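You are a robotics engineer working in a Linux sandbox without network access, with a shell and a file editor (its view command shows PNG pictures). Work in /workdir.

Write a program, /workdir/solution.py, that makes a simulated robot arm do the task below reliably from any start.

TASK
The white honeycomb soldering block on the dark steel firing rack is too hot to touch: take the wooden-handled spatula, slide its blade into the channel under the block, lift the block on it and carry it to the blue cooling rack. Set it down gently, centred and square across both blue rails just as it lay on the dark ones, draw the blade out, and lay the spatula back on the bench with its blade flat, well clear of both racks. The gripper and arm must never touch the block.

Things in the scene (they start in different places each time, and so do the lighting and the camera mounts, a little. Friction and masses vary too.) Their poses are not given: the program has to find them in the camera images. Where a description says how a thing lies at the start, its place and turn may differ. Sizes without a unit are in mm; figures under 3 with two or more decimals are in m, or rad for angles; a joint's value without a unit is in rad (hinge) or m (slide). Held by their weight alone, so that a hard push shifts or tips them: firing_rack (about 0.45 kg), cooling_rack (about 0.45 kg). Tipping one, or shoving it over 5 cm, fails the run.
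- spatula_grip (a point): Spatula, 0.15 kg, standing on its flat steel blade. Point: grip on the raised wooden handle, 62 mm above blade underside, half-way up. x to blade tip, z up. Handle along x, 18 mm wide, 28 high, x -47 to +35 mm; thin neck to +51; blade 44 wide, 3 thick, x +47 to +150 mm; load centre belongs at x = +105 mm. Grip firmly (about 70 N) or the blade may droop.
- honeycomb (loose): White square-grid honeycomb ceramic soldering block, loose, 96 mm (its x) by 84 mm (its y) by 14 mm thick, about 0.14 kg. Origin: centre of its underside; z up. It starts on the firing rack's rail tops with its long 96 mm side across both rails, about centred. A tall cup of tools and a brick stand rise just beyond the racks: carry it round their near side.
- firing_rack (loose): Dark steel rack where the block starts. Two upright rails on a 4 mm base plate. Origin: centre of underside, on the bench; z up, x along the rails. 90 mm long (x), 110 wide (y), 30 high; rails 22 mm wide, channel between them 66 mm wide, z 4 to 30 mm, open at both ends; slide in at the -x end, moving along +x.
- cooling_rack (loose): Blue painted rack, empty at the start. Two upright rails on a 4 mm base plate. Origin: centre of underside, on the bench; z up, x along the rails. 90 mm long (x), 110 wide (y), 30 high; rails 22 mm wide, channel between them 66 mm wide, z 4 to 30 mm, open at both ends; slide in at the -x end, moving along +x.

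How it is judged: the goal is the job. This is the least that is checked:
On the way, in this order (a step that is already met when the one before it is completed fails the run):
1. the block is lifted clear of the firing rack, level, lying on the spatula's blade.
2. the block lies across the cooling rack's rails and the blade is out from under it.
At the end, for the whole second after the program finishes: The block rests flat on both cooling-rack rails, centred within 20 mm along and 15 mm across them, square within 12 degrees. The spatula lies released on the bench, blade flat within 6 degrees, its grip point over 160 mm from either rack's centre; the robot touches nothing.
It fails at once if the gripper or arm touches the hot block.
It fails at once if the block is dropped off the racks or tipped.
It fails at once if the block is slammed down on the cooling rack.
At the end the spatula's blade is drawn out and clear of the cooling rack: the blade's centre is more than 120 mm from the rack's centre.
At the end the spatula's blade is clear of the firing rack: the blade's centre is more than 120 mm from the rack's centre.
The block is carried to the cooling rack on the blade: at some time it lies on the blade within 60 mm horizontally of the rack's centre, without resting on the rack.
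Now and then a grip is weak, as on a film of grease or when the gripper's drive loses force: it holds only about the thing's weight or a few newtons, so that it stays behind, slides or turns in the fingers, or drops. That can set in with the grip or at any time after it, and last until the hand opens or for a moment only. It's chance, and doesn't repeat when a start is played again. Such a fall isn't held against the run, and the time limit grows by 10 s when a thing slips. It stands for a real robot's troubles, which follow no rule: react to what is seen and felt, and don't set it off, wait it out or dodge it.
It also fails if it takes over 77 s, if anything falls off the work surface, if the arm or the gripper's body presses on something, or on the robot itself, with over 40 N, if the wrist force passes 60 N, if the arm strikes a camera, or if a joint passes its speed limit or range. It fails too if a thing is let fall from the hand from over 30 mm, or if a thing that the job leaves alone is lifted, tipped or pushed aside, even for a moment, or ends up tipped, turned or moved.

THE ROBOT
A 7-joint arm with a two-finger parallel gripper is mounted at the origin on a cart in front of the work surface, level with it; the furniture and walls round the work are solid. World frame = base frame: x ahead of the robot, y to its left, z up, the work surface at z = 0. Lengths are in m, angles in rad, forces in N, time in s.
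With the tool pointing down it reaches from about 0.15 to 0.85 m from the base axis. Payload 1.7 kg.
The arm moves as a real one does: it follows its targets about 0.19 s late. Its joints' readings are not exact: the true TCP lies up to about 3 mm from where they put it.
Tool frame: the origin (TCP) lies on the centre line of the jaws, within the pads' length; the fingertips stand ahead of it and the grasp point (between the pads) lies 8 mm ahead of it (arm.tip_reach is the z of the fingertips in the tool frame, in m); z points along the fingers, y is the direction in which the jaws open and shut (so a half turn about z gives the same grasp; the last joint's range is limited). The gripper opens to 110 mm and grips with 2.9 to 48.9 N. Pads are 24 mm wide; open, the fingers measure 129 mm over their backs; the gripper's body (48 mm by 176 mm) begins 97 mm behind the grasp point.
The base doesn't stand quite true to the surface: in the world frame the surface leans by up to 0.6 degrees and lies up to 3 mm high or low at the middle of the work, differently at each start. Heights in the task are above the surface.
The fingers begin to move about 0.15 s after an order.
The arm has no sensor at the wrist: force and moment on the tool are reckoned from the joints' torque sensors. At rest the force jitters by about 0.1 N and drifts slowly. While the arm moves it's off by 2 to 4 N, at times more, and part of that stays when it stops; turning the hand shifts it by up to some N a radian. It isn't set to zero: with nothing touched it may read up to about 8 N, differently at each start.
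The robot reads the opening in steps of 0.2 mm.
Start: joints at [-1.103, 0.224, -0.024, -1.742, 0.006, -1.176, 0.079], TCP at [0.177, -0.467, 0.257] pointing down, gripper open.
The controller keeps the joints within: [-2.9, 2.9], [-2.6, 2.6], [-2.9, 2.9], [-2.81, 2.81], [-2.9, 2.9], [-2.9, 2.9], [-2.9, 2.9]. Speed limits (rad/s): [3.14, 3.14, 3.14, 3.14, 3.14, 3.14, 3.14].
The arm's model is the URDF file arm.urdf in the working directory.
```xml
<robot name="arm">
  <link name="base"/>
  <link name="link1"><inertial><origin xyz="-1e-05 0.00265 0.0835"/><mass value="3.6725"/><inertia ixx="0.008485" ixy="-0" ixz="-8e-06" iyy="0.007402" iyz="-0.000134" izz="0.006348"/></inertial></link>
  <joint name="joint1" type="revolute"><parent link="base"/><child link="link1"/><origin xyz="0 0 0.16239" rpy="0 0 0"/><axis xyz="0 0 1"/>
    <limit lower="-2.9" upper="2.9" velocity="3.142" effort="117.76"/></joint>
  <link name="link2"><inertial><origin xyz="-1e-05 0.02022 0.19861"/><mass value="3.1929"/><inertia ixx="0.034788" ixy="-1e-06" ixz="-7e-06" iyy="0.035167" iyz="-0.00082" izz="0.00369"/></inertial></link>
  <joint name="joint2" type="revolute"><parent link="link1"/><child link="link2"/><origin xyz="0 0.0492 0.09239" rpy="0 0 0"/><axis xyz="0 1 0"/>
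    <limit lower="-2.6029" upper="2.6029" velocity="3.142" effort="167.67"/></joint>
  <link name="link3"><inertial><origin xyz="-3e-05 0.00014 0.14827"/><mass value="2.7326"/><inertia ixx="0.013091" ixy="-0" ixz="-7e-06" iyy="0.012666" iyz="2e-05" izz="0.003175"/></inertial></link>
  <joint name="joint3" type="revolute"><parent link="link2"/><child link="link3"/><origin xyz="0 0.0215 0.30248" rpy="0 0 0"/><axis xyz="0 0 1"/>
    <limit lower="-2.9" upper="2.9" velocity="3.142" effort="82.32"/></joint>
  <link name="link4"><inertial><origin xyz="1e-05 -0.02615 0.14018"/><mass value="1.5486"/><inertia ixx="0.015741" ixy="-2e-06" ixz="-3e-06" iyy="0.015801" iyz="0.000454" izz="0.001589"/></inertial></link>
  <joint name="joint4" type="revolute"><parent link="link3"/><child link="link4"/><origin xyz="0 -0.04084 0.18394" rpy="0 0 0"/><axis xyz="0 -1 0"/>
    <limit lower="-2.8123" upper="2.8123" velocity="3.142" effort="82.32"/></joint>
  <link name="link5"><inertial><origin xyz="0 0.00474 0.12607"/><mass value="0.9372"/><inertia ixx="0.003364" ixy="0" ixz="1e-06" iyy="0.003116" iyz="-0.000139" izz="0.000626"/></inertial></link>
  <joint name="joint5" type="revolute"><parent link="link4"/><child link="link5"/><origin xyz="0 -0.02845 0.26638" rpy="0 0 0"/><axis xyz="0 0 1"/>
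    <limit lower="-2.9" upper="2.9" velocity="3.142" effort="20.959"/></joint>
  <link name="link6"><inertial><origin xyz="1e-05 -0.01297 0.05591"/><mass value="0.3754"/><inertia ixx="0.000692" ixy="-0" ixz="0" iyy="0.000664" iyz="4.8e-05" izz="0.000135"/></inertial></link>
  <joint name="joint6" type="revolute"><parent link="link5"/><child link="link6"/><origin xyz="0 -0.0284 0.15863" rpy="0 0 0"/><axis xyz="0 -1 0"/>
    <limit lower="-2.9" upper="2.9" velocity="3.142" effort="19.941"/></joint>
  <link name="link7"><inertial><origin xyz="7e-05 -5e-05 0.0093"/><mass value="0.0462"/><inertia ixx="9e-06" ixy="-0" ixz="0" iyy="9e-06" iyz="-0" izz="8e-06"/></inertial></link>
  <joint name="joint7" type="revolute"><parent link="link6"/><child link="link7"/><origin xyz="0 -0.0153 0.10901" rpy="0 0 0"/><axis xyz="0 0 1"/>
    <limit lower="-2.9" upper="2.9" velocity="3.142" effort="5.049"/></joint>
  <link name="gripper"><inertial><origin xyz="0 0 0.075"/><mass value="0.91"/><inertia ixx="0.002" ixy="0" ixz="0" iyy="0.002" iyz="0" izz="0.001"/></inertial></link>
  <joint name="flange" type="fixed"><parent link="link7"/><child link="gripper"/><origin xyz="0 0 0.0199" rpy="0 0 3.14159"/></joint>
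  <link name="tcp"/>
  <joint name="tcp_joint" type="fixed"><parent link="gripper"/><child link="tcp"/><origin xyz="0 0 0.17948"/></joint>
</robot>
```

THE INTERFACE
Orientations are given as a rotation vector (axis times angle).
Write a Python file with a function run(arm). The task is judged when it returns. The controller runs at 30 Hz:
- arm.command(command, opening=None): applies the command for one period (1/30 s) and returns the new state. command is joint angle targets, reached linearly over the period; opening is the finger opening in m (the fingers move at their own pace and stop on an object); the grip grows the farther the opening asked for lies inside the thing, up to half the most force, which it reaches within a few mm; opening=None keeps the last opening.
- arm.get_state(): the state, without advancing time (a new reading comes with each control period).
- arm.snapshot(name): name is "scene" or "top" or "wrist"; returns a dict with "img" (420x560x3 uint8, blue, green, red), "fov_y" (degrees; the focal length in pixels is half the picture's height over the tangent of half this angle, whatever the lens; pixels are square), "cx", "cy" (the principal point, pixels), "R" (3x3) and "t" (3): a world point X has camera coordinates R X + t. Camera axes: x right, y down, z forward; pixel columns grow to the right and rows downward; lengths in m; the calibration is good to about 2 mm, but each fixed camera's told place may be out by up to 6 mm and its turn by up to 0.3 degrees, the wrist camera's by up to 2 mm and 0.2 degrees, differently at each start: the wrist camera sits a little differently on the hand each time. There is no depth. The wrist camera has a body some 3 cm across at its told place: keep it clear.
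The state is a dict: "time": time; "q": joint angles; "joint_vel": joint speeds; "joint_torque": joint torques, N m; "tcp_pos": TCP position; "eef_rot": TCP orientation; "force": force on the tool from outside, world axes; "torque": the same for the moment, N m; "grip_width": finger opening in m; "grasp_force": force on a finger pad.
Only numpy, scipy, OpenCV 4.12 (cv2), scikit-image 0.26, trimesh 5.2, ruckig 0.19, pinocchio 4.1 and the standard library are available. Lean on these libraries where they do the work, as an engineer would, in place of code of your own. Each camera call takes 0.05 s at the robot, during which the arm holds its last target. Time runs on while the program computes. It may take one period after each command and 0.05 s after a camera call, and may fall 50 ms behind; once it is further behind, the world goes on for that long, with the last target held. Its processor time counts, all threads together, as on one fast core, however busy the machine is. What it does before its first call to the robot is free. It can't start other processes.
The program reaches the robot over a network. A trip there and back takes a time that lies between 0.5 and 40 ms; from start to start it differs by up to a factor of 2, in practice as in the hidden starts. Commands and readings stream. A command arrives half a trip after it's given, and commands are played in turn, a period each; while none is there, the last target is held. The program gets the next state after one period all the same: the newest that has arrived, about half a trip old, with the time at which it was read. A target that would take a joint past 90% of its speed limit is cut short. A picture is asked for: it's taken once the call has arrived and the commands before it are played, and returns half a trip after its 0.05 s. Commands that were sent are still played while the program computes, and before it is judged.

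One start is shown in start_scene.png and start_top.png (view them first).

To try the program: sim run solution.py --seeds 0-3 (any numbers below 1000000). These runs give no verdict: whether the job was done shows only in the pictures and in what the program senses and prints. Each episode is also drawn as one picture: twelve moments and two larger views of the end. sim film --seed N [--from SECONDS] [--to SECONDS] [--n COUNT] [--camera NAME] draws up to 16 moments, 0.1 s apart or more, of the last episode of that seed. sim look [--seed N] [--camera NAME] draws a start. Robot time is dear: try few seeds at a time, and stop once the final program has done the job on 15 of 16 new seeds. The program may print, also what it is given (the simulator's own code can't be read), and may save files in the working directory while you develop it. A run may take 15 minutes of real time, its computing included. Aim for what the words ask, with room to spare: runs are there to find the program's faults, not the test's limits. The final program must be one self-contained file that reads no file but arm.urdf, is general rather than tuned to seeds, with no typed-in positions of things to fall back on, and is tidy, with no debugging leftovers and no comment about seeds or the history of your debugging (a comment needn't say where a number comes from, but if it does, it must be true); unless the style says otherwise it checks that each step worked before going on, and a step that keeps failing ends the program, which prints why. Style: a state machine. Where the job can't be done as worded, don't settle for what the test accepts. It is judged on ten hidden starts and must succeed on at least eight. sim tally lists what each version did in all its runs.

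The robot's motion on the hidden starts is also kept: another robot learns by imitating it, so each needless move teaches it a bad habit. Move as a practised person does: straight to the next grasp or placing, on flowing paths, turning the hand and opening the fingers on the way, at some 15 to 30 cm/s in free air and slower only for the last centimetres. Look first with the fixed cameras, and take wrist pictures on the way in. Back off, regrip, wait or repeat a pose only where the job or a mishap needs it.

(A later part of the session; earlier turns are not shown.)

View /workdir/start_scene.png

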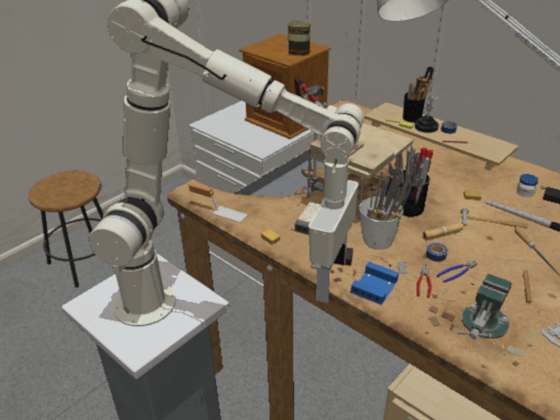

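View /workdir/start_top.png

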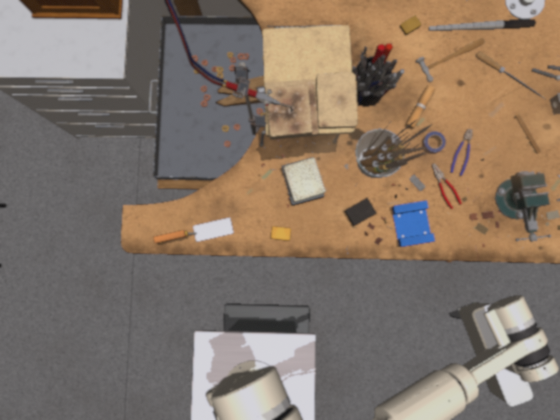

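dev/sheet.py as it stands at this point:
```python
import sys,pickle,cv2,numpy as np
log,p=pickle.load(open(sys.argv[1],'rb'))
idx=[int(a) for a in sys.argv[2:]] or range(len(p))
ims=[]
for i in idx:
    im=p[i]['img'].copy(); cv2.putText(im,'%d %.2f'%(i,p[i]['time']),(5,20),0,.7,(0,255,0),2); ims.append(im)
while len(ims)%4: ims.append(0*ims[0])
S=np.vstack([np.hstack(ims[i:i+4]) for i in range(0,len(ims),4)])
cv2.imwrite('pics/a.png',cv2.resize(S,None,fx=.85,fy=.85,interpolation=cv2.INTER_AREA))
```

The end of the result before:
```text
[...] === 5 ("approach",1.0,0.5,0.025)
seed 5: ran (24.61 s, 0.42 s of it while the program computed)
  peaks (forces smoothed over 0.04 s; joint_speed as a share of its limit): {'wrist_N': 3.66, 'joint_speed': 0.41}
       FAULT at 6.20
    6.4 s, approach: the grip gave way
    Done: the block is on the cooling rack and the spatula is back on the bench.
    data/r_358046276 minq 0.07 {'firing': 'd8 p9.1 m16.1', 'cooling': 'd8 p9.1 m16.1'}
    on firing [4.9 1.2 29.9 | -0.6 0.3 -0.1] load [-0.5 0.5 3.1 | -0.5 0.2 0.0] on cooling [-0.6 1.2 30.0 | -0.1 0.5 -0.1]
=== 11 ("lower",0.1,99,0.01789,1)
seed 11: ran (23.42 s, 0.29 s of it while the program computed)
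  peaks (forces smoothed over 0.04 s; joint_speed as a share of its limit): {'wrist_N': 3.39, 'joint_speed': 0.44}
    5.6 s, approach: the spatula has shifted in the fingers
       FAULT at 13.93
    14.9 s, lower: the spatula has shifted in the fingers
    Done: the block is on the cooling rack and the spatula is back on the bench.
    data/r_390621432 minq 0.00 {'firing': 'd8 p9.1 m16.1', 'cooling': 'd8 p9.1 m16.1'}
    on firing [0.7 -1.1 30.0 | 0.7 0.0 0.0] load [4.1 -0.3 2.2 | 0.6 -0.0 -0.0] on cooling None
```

```bash
cd /workdir; f(){ sed -n "/$2/,\$p" data/r_$1.txt | awk '!/pic/ || !s[$2$3]++' | head -$3; echo; }; f 332972082 carry 34; f 390621432 take 50; f 358046276 approach 12; python3 dev/sheet.py data/r_390621432.pkl 5 6 7 8 9 14 15 16;  sim film --seed 5 --from 6.1 --to 11.5 --n 12 --camera wrist
```

View /workdir/pics/a.png

View /workdir/pics/part_6_5.png

```text
8.96 carry
10.01 recover
11.84 survey
    pic 11 block [471.7 -236.8 -0.8 | -76.6 -0.1 -0.1] 97 / 97
    pic 12 blade [464.0 -212.0 -2.8 | -74.3 0.0 -0.0] 34 / 34
11.84 take
    pic 13 blade [464.6 -211.9 -2.7 | -74.4 -0.0 -0.0] 35 / 35
12.94 lift
    pic 14 blade [464.4 -212.1 37.3 | -74.5 0.3 0.0] 34 / 34
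    pic 14 block [471.8 -237.0 39.3 | -76.9 0.3 0.0] 94 / 94
      rel [26.0 0.4 2.1 | -2.5 -0.0 -0.0] drift [-0.4 0.9 -0.5 | -0.0 0.3 0.0]
13.79 carry
    pic 15 blade [461.3 -133.4 49.4 | -77.7 0.1 0.0] 34 / 34
    pic 15 block [467.2 -158.7 51.6 | -80.2 0.1 0.0] 94 / 94
      rel [26.0 0.4 2.2 | -2.5 -0.0 -0.0] drift [-0.4 0.9 -0.6 | -0.0 0.4 0.0]
15.06 lower
    pic 16 blade [557.5 -59.1 13.3 | -81.0 0.2 0.0] 14 / 37
16.16 recover
17.61 survey
    pic 17 block [562.3 -84.4 25.5 | -83.4 -0.0 -0.0] 102 / 104
    pic 17 rack [561.7 -85.4 -4.5 | -83.4 0.0 -0.0] 116 / 134
    pic 18 blade [562.9 -83.9 -0.3 | -83.1 0.0 -0.0] 17 / 20
17.61 take
    pic 19 blade [563.7 -83.8 -0.4 | -83.1 -0.0 -0.0] 18 / 20
18.68 withdraw
    pic 20 blade [551.6 2.4 19.2 | -83.7 8.8 -0.0] 82 / 99
20.09 put_back
    pic 21 blade [449.5 73.1 41.9 | -84.1 2.5 0.1] 99 / 99
    pic 22 blade [417.8 71.2 -3.2 | -84.0 0.4 -0.1] 104 / 104
22.63 survey
22.63 verify
    pic 23 block [555.3 -80.8 25.5 | -83.2 -0.0 -0.0] 141 / 142
    pic 23 rack [556.6 -80.6 -0.1 | -83.6 -0.0 0.0] 195 / 195

3.70 take
    pic 6 blade [452.2 135.3 -7.3 | -74.9 0.3 0.1] 99 / 99
5.05 approach
    pic 7 blade [449.9 137.6 2.7 | -74.8 3.5 -0.2] 100 / 100
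5.59 recover
7.44 survey
    pic 8 blade [449.4 149.1 -7.9 | -75.4 0.0 0.0] 100 / 100
7.44 take
    pic 9 blade [449.1 149.0 -7.8 | -75.3 -0.0 0.0] 99 / 99
8.43 approach
    pic 10 blade [448.2 147.5 8.4 | -75.4 0.0 -0.2] 100 / 100
    pic 11 blade [553.0 43.5 36.8 | -98.0 8.6 0.1] 100 / 100
10.24 scoop
    pic 12 blade [538.9 -84.1 8.3 | -99.4 0.4 -0.0] 20 / 20
    pic 12 block [537.2 -91.9 22.7 | -98.8 0.0 0.0] 101 / 102
    pic 12 rack [538.5 -91.4 -7.3 | -99.5 0.0 -0.0] 103 / 103
      rel [7.8 -0.4 14.4 | 0.6 -0.4 0.1] drift [0.0 -0.5 0.1 | 0.1 0.1 -0.0]
11.38 lift
    pic 13 blade [538.1 -87.4 32.8 | -99.4 0.1 -0.1] 18 / 18
    pic 13 block [537.2 -91.4 35.0 | -98.9 0.1 -0.1] 140 / 142
      rel [4.1 -0.3 2.2 | 0.6 -0.0 -0.0] drift [-0.2 -0.5 -0.1 | 0.1 0.2 -0.0]
12.26 carry
    pic 14 blade [454.0 -192.2 47.2 | -95.0 0.0 -0.0] 18 / 18
    pic 14 block [453.4 -196.3 49.4 | -94.5 -0.1 -0.1] 141 / 142
      rel [4.2 -0.3 2.2 | 0.6 -0.1 -0.0] drift [-0.2 -0.5 0.0 | 0.1 0.2 -0.0]
13.79 lower
    pic 15 blade [452.4 -309.0 4.2 | -89.9 3.0 -0.0] 18 / 24
14.89 recover
16.10 survey
    pic 16 block [450.3 -313.6 23.3 | -90.0 -0.1 -0.0] 104 / 104
    pic 16 rack [450.3 -318.6 -6.7 | -89.3 0.0 0.0] 115 / 133
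    pic 17 blade [452.3 -318.4 -1.9 | -89.7 0.0 0.0] 14 / 14
16.10 take
    pic 18 blade [451.7 -318.4 -2.0 | -89.7 -0.0 -0.0] 13 / 13
17.23 withdraw
    pic 19 blade [449.4 -231.6 16.9 | -89.2 8.7 0.1] 83 / 83
18.65 put_back
    pic 20 blade [452.3 98.3 33.0 | -76.7 1.5 0.1] 100 / 100
    pic 21 blade [452.3 135.7 -7.1 | -74.9 -0.1 -0.0] 104 / 104
21.82 survey
21.82 verify
    pic 22 block [443.4 -316.7 23.4 | -89.3 -0.0 0.0] 130 / 142
    pic 22 rack [443.1 -322.0 -0.1 | -88.5 0.0 0.0] 187 / 188

5.20 approach
    pic 6 blade [407.1 196.5 17.3 | -75.6 0.3 -0.1] 100 / 100
6.40 recover
8.67 survey
    pic 7 blade [421.1 109.2 -2.8 | -77.7 0.0 -0.0] 7 / 100
    pic 8 blade [444.8 113.9 -2.4 | -79.3 -0.0 -0.0] 13 / 97
9.62 take
    pic 9 blade [451.4 46.5 -4.3 | -59.4 -0.1 0.1] 99 / 99
11.50 approach
    pic 10 blade [449.7 43.9 11.4 | -59.5 0.1 -0.2] 100 / 100
    pic 11 blade [451.3 13.2 42.6 | -62.7 1.2 -0.0] 100 / 100
    pic 12 blade [453.5 -244.1 36.4 | -89.0 8.8 0.0] 100 / 100

picture: /workdir/pics/part_6_5.png
```

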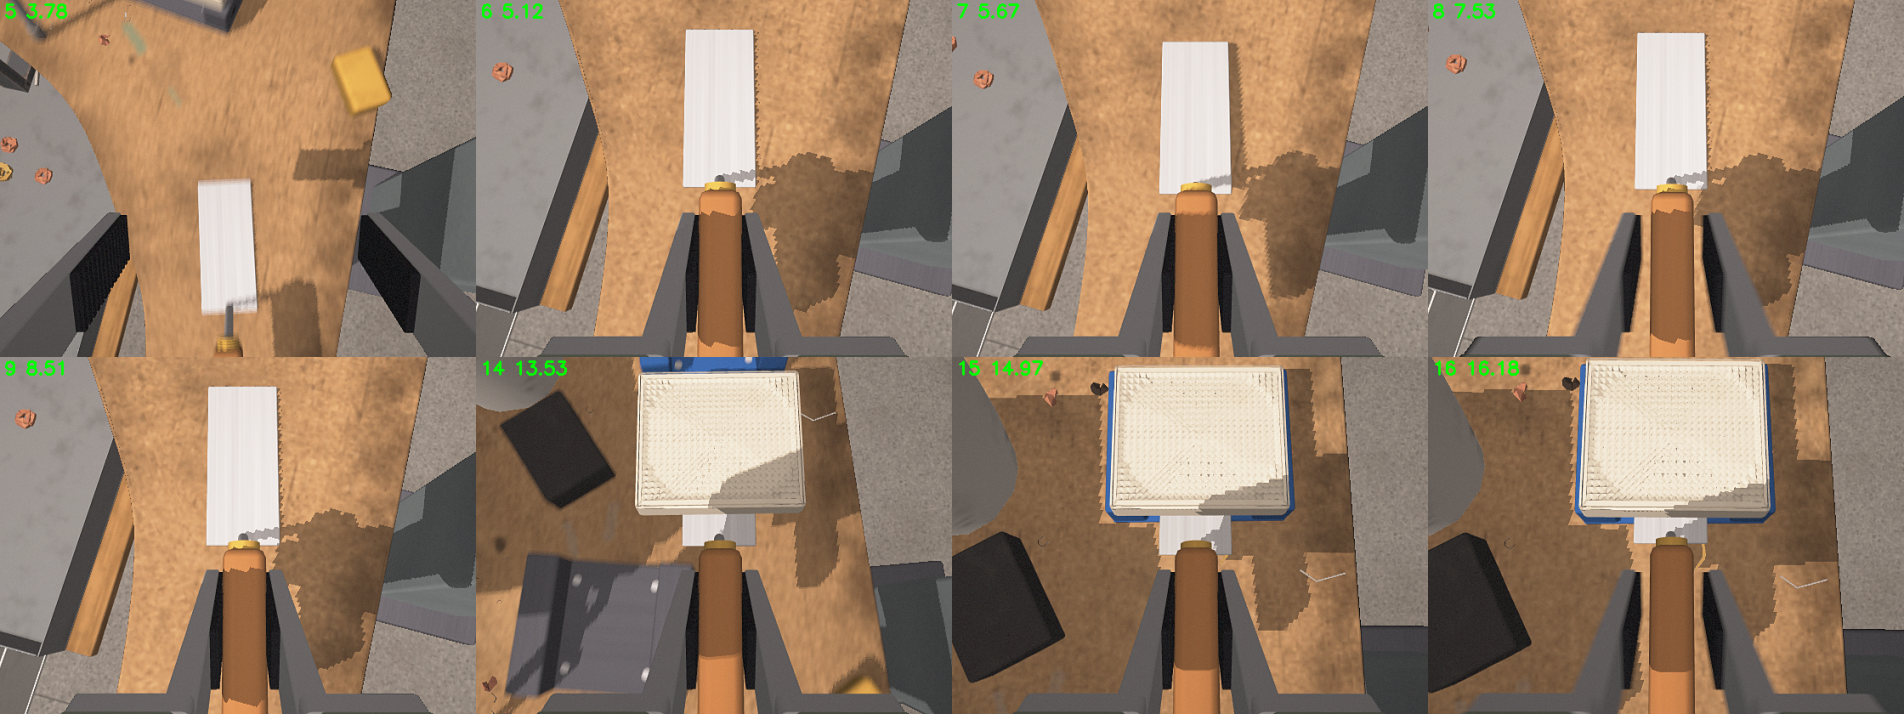

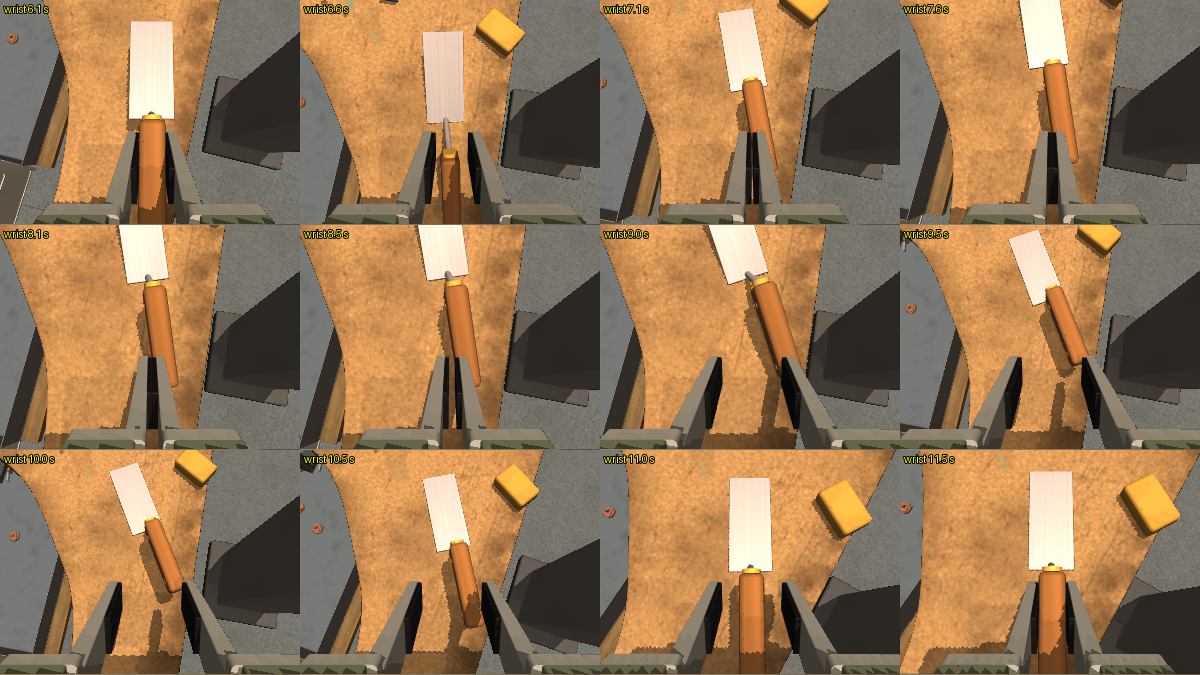

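```bash
cd /workdir; head -16 data/r_390621432.txt; python3 - <<'E'
import pickle,cv2,numpy as np
_,p=pickle.load(open('data/r_390621432.pkl','rb')); _,q=pickle.load(open('data/r_332972082.pkl','rb'))
ims=[p[2],p[3],p[4],p[5],q[16],q[20]]; ims=[cv2.resize(c['img'],None,fx=1.6,fy=1.6,interpolation=cv2.INTER_CUBIC) for c in ims]
cv2.imwrite('pics/a.png',np.vstack([np.hstack(ims[i:i+2]) for i in (0,2,4)]))
E
```

View /workdir/pics/a.png

```text
0.00 look
0.00 reach
    pic 2 rack [452.4 -317.1 -8.7 | -89.3 0.0 0.0] 142 / 180
    pic 3 block [535.9 -87.1 28.0 | -100.4 -0.0 -0.0] 81 / 128
    pic 4 block [537.3 -87.2 22.8 | -98.7 0.0 -0.0] 117 / 142
    pic 4 rack [538.1 -90.5 -7.2 | -99.4 0.0 -0.0] 84 / 96
    pic 4 rack [538.0 -90.5 -7.2 | -99.5 -0.0 -0.0] 81 / 95
    pic 5 blade [452.4 136.2 -6.5 | -74.7 -0.0 -0.0] 96 / 107
    pic 5 blade [452.4 136.2 -6.5 | -74.7 -0.0 -0.0] 96 / 108
    pic 5 blade [452.4 136.2 -6.6 | -74.7 -0.0 -0.0] 96 / 104
3.70 survey
3.70 take
    pic 6 blade [452.2 135.3 -7.3 | -74.9 0.3 0.1] 99 / 99
5.05 approach
    pic 7 blade [449.9 137.6 2.7 | -74.8 3.5 -0.2] 100 / 100
5.59 recover
```

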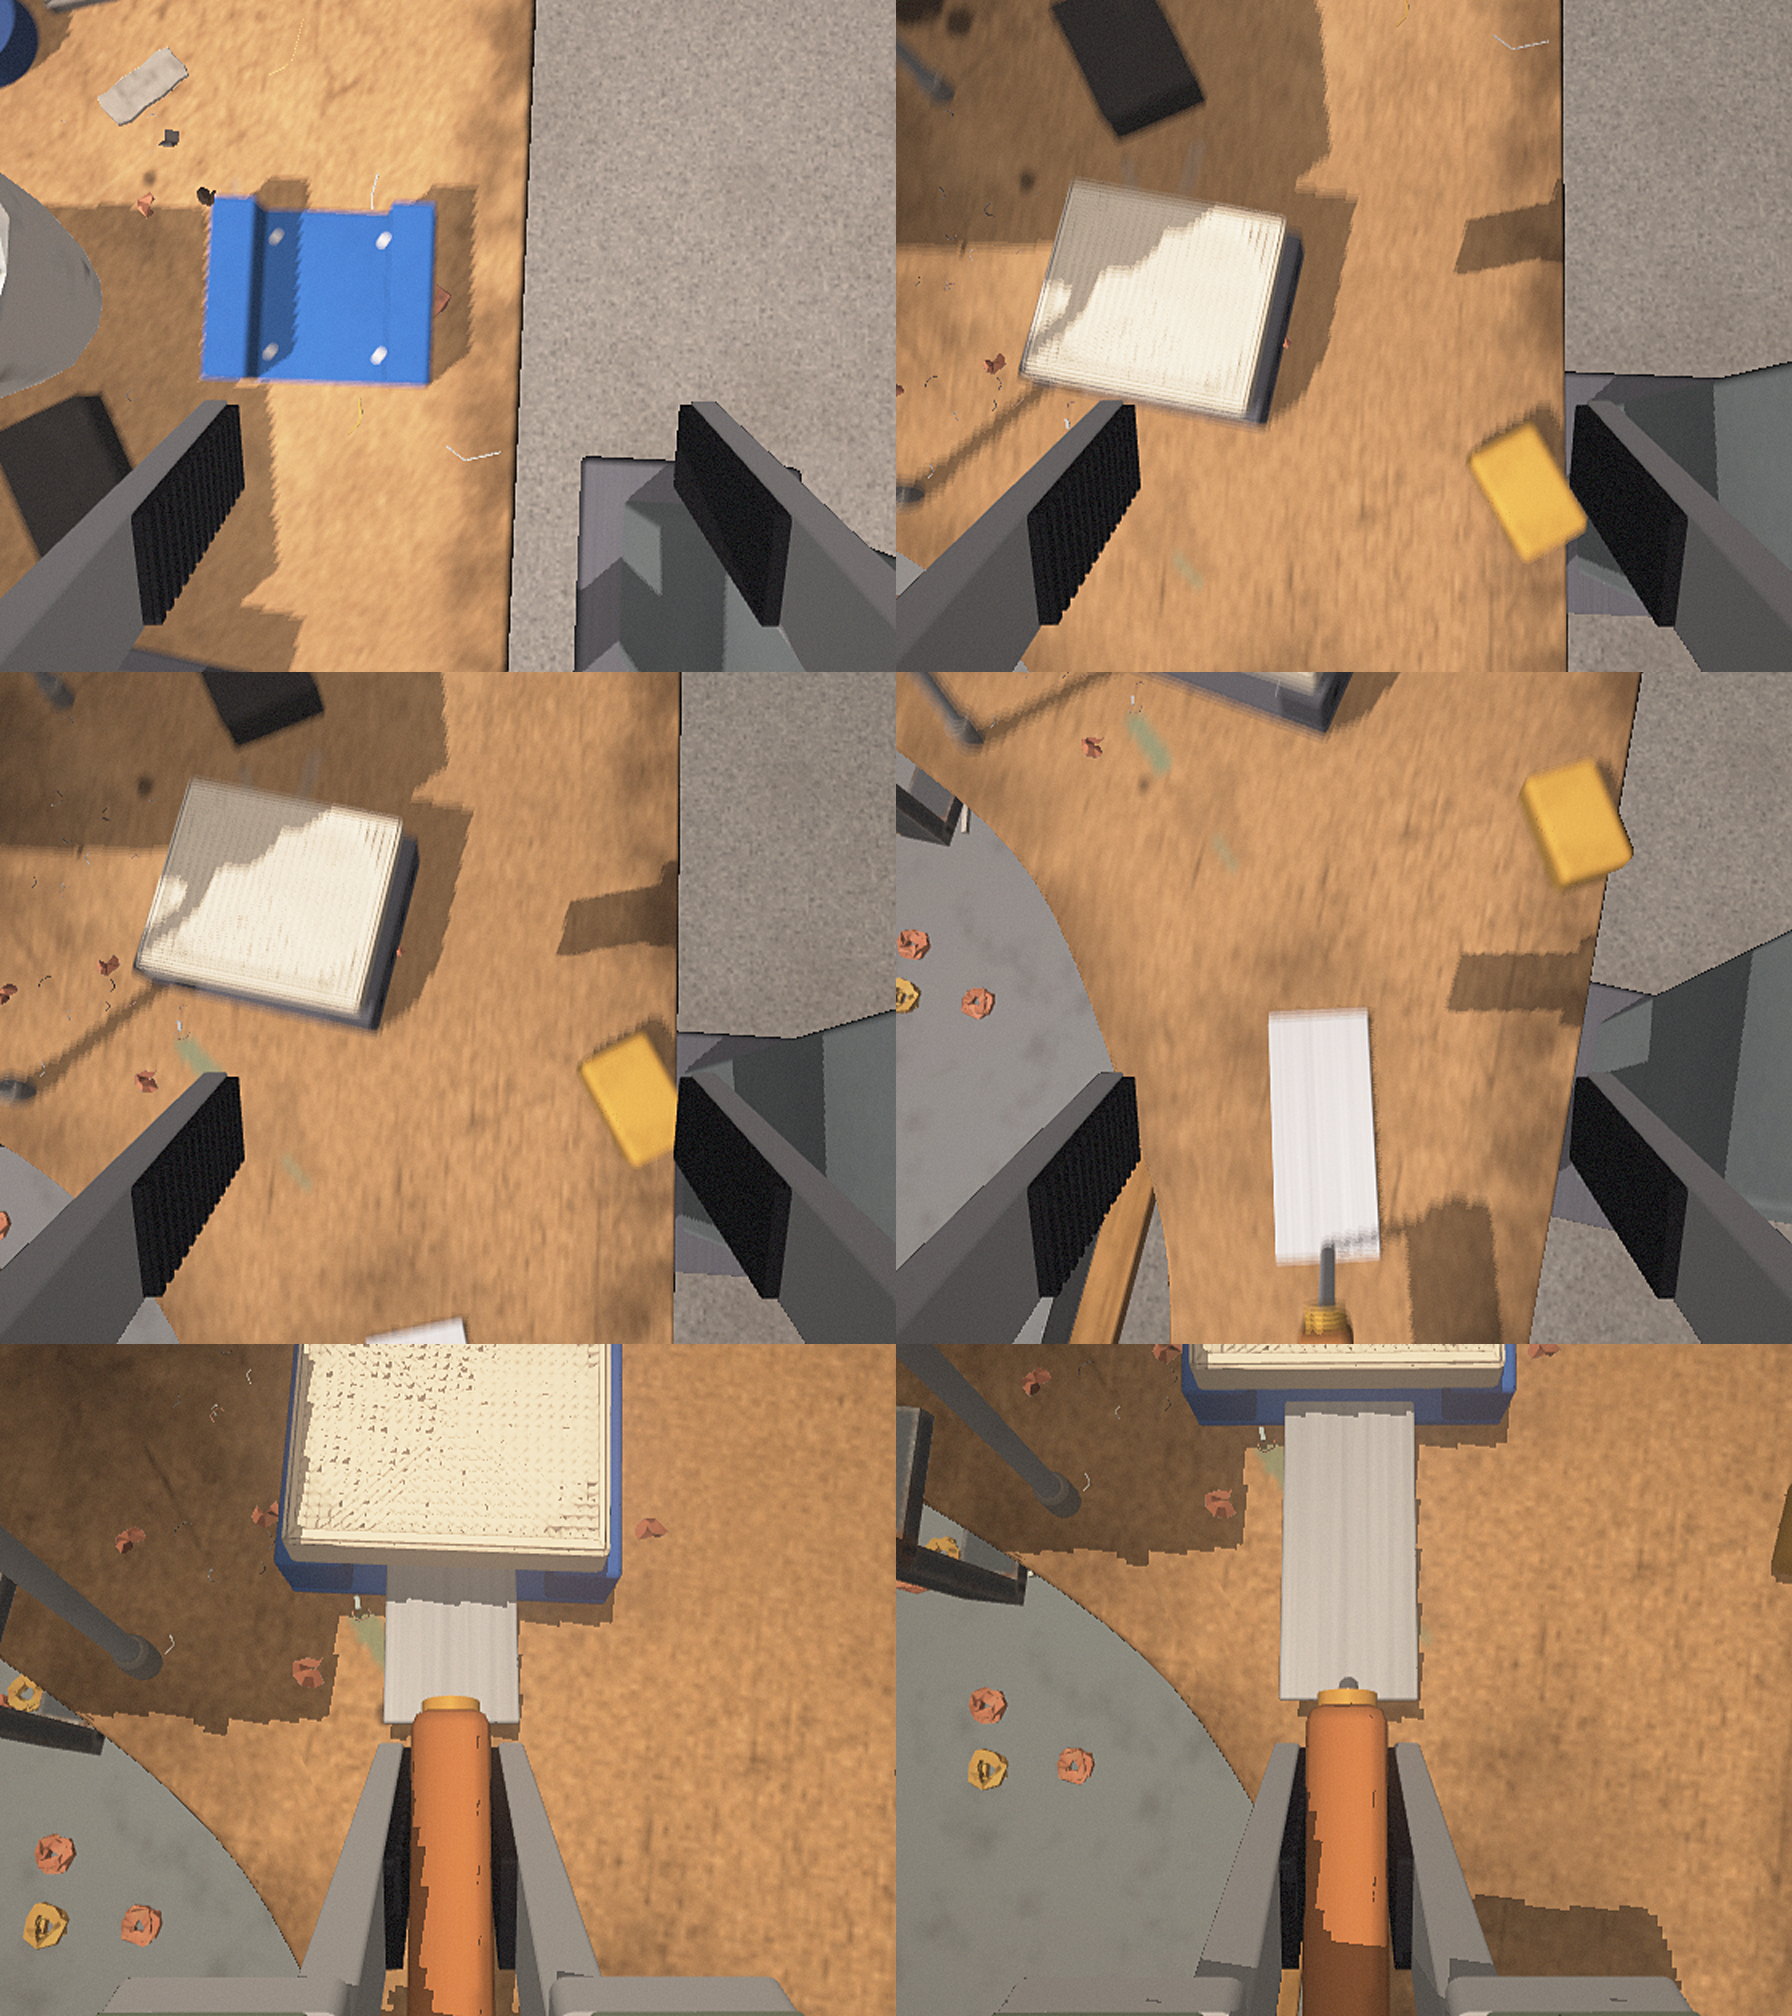

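```bash
cd /workdir; python3 - <<'E'
import pickle,numpy as np
np.set_printoptions(precision=1,suppress=True)
log,p=pickle.load(open('data/r_332972082.pkl','rb'))
for i,s in enumerate(log):
    if 14.7<s['time']<16.3 and i%2==0: print('%.2f %s'%(s['time'],s['state']),s['tcp_pos']*1e3,s['force'],'f%.2f w%.1f'%(s['grasp_force'],s['grip_width']*1e3),s['op'])
E
sim film --seed 1 --from 14.7 --to 16.2 --n 16 --camera wrist
```

View /workdir/pics/part_7_1.png

```text
14.82 carry [451.6 -23.4 111.1] [ 0.5  0.6 -1.6] f24.37 w17.9 0.0
14.89 carry [456.7 -16.5 110.1] [-1.7 -0.9 -2.8] f24.37 w17.9 0.0
14.96 carry [460.5 -11.5 109.2] [-1.8 -3.7 -2. ] f24.38 w17.9 0.0
15.03 carry [467.5  -5.  108.3] [-1.5 -2.8 -2.6] f24.38 w17.9 0.0
15.09 lower [477.1   2.3 107.5] [-1.3 -3.5 -0.9] f24.37 w17.9 0.0
15.16 lower [487.7   9.3 106.7] [-1.8 -0.7 -4.1] f24.38 w17.9 0.0
15.22 lower [498.9  15.7 105.8] [-1.7 -1.  -4.4] f24.37 w17.9 0.0
15.29 lower [510.4  21.3 104.9] [-1.7 -0.9 -2. ] f24.37 w17.9 0.0
15.36 lower [521.2  25.9 103.8] [ 1.2 -2.  -0.8] f24.37 w17.9 0.0
15.43 lower [530.1  29.4 102.3] [ 0.5 -1.8 -1.5] f24.37 w17.9 0.0
15.49 lower [535.9  31.7 100.2] [-0.2 -2.1 -2.4] f24.37 w17.9 0.0
15.56 lower [538.7  32.8  97.7] [-0.6 -2.3 -3.1] f24.37 w17.9 0.0
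15.62 lower [539.2  33.1  95. ] [-2.2 -2.4 -3. ] f24.37 w17.9 0.0
15.69 lower [539.7  33.5  92.7] [-1.2 -1.4 -2.5] f24.37 w17.9 0.0
15.76 lower [540.4  33.5  90.9] [-1.4  0.  -2.2] f24.37 w17.9 0.0
15.82 lower [541.1  33.6  89.3] [-2.  -0.8 -3. ] f24.37 w17.9 0.0
15.89 lower [541.8  33.7  87.7] [-2.9 -1.8 -3.4] f24.37 w17.9 0.0
15.96 lower [542.5  33.5  86.2] [-1.6 -1.6 -0.4] f24.45 w17.9 0.0
16.02 lower [542.7  33.6  83.9] [-2.3 -2.6  1.7] f24.45 w17.9 0.0
16.09 lower [542.5  33.5  81.2] [-0.6 -3.1  1.1] f24.45 w17.9 0.0
16.16 lower [542.1  33.4  78.5] [-0.7 -2.1 -0.5] f24.45 w17.9 0.0
picture: /workdir/pics/part_7_1.png
```

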